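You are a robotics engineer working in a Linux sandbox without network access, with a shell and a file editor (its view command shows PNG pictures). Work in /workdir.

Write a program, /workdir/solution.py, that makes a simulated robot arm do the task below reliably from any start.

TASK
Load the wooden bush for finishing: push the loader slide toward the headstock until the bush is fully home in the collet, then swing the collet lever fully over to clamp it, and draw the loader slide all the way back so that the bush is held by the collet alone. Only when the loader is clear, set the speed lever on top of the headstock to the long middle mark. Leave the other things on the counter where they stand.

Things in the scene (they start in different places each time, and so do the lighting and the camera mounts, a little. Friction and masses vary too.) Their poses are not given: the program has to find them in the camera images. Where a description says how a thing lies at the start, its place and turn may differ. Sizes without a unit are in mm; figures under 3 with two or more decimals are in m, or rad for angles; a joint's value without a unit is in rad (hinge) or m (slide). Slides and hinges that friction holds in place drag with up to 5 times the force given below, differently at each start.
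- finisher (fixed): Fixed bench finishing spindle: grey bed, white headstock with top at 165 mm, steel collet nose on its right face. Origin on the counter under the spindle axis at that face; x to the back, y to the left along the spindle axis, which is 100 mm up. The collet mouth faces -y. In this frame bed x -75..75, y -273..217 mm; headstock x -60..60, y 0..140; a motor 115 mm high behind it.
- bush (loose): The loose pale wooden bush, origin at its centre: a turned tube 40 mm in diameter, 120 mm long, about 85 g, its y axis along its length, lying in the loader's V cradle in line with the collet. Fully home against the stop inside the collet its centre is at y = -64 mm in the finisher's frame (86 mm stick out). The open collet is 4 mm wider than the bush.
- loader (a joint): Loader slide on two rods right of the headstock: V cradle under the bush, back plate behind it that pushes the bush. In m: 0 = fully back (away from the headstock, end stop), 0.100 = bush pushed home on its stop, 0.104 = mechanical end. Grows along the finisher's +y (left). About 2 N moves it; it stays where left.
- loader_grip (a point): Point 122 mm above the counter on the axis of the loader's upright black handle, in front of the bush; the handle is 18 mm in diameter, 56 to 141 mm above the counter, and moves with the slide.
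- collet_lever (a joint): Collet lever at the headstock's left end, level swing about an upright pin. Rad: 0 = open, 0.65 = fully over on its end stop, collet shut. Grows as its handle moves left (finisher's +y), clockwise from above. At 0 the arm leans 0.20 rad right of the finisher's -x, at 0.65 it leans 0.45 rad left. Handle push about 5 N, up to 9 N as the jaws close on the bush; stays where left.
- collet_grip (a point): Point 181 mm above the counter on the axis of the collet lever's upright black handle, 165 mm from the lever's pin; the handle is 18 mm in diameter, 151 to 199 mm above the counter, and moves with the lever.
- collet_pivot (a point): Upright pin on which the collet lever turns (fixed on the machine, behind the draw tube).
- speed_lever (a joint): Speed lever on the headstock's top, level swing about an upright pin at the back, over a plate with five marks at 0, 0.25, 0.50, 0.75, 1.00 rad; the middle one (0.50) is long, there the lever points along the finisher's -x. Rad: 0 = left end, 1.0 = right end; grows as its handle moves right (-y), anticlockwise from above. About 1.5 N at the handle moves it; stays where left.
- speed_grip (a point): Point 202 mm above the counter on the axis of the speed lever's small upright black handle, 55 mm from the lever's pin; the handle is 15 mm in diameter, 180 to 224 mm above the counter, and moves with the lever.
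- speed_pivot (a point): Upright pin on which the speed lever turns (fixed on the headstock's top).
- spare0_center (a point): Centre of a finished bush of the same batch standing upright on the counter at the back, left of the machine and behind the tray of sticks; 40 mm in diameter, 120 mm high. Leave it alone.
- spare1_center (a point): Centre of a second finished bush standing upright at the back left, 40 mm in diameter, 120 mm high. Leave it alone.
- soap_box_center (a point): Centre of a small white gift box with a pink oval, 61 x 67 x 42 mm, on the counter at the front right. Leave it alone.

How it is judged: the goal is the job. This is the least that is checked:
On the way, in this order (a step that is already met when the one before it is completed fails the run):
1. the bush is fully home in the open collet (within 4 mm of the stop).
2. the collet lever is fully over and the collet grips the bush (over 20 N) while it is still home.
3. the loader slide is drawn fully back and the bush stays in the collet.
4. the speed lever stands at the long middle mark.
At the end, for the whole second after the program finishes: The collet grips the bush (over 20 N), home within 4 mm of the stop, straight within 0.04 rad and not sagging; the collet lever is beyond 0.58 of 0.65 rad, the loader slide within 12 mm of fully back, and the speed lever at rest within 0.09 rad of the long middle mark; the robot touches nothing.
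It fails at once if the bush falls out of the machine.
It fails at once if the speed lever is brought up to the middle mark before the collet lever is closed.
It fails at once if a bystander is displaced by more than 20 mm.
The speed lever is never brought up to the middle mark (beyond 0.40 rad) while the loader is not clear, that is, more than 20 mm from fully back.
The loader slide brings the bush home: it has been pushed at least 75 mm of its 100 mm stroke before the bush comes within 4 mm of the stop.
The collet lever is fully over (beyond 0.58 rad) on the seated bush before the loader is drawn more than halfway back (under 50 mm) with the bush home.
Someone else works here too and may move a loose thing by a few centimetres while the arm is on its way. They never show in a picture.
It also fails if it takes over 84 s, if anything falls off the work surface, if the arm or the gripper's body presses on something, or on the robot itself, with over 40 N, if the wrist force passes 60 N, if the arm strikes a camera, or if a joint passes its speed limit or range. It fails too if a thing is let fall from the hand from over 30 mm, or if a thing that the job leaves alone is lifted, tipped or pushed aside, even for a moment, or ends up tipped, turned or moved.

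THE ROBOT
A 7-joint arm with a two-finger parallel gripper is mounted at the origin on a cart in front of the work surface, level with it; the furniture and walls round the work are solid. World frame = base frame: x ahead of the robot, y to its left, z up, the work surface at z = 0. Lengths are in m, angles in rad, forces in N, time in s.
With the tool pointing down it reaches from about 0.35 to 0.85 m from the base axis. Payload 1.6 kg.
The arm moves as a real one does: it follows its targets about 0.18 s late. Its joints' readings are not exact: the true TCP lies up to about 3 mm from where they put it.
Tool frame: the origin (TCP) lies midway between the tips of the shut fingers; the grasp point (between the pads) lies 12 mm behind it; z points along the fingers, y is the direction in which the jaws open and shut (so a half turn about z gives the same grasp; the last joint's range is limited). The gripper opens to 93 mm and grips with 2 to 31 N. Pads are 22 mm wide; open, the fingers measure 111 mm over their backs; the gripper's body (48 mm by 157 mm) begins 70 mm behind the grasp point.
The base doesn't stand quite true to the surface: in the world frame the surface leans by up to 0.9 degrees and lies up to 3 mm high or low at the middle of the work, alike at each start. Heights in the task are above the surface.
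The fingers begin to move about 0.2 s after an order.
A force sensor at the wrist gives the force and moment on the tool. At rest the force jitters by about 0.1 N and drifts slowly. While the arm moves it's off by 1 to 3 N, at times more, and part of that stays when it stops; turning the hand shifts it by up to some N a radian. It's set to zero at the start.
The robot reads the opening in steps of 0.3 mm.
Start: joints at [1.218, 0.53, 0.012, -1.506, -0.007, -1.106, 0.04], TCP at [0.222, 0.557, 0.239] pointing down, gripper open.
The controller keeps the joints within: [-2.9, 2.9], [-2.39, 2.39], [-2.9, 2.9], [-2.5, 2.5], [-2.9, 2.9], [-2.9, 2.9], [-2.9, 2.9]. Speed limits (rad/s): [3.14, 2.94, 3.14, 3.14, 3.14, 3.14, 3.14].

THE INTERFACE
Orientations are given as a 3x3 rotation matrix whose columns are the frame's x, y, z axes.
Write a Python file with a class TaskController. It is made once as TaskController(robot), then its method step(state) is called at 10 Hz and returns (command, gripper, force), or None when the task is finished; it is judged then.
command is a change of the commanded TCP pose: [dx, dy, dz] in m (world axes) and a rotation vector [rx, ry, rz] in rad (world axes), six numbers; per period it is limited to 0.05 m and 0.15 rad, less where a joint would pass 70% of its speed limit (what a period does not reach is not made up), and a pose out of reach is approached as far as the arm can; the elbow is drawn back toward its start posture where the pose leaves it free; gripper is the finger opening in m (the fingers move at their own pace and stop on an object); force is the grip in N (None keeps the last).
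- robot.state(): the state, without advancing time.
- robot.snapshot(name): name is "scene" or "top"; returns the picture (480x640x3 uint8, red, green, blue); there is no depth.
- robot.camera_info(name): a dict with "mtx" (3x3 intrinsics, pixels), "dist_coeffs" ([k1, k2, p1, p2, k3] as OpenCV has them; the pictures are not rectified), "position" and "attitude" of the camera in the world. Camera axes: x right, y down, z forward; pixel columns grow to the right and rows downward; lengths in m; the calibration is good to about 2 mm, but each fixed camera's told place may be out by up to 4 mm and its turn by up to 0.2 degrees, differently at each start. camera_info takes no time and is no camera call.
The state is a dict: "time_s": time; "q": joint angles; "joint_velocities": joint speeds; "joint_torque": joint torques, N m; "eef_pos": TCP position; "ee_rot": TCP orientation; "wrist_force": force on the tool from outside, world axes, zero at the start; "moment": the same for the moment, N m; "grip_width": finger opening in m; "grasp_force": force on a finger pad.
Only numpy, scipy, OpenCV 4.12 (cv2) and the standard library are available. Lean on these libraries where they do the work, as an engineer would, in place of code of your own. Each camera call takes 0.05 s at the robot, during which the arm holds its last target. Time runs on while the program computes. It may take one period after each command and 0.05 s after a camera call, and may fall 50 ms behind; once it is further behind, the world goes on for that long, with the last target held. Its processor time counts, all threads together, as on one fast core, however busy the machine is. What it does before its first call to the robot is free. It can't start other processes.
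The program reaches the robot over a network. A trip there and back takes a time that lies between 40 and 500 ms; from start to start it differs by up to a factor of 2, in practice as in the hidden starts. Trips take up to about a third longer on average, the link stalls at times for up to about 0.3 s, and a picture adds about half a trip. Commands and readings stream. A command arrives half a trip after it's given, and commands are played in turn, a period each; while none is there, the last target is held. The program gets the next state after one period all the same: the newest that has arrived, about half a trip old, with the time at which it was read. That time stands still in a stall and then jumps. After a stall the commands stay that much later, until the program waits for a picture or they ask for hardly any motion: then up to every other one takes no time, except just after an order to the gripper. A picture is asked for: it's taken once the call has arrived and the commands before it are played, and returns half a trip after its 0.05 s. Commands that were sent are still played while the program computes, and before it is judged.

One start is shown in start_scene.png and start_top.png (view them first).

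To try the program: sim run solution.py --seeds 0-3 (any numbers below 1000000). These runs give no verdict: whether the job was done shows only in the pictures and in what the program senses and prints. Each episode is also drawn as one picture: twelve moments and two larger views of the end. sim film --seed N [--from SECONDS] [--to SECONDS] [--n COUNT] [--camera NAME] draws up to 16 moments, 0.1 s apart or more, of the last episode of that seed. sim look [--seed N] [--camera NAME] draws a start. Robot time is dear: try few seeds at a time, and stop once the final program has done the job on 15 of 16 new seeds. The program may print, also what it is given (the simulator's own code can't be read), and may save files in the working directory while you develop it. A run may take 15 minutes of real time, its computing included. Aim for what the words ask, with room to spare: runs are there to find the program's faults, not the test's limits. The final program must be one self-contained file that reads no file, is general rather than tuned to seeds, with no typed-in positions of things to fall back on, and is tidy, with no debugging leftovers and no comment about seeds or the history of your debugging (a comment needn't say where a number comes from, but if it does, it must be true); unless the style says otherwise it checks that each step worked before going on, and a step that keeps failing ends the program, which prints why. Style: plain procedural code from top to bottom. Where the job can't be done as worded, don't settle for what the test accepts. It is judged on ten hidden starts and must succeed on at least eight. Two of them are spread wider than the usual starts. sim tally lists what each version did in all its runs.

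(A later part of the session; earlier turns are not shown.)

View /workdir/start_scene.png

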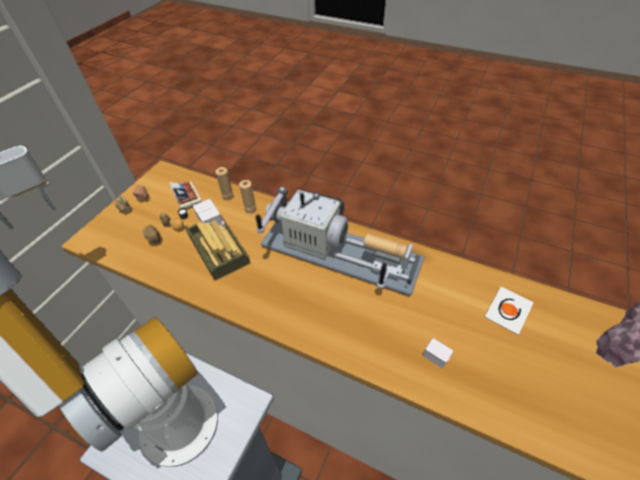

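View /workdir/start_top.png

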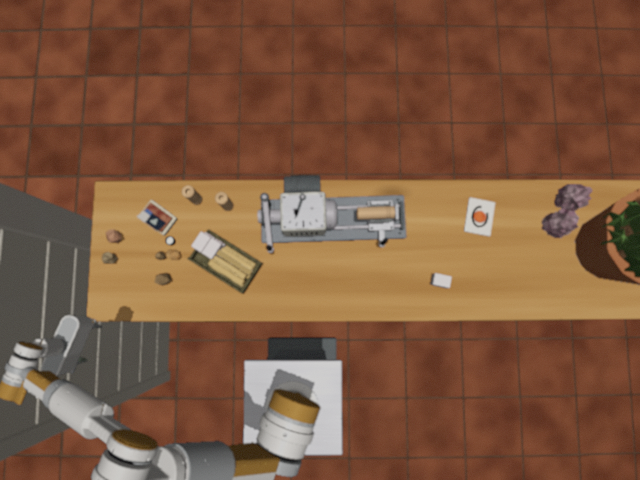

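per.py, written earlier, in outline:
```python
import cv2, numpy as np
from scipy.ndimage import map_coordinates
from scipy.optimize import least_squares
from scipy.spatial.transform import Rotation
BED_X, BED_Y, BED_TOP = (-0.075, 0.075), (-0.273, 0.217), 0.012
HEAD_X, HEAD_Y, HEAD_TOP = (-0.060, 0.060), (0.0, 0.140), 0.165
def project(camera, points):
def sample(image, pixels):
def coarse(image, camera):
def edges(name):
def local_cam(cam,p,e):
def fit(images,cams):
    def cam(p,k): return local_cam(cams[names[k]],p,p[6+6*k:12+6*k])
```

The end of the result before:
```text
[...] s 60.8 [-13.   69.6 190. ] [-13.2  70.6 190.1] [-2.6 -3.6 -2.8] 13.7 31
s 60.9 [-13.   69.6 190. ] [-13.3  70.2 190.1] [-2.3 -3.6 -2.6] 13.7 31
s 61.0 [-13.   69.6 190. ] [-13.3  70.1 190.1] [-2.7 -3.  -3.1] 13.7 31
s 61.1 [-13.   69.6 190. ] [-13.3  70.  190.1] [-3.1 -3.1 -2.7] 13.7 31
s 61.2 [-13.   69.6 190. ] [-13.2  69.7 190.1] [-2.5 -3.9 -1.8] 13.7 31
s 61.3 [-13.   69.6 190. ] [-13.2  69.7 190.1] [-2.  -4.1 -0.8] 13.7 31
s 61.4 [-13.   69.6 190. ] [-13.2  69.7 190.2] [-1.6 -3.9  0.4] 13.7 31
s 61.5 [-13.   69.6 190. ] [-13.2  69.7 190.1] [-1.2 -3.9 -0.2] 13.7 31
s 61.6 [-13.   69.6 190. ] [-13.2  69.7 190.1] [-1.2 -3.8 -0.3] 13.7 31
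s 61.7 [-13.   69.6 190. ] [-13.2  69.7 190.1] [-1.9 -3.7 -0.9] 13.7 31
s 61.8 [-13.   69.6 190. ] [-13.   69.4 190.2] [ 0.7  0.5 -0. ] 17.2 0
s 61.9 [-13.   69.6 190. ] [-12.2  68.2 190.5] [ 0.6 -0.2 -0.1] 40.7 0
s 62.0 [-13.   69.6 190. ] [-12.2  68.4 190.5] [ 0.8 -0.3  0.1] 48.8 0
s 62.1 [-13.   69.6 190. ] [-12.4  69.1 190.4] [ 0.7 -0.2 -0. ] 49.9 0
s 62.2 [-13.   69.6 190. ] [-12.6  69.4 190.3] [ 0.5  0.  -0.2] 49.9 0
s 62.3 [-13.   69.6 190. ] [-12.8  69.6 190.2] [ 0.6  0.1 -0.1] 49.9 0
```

View /workdir/pics/film_13_0.png

```bash
cd /workdir; cat > vp.py <<'E'
import pickle,glob,sys,cv2
from per import *
log,pics,pose,c=pickle.load(open(sorted(glob.glob('data/r_*'))[-1],'rb'))
rows=[]
for n in('top','scene'):
    u,v=project(c[n],[0,-.03,.1]).astype(int)
    T=[cv2.resize(p[n][v-60:v+60,u-105:u+105,::-1],None,fx=2.5,fy=2.5,interpolation=cv2.INTER_CUBIC) for p in pics]
    rows+=[np.hstack(T[:3]),np.hstack(T[3:6])]
cv2.imwrite('o.png',np.vstack(rows))
E
python3 vp.py
```

View /workdir/o.png

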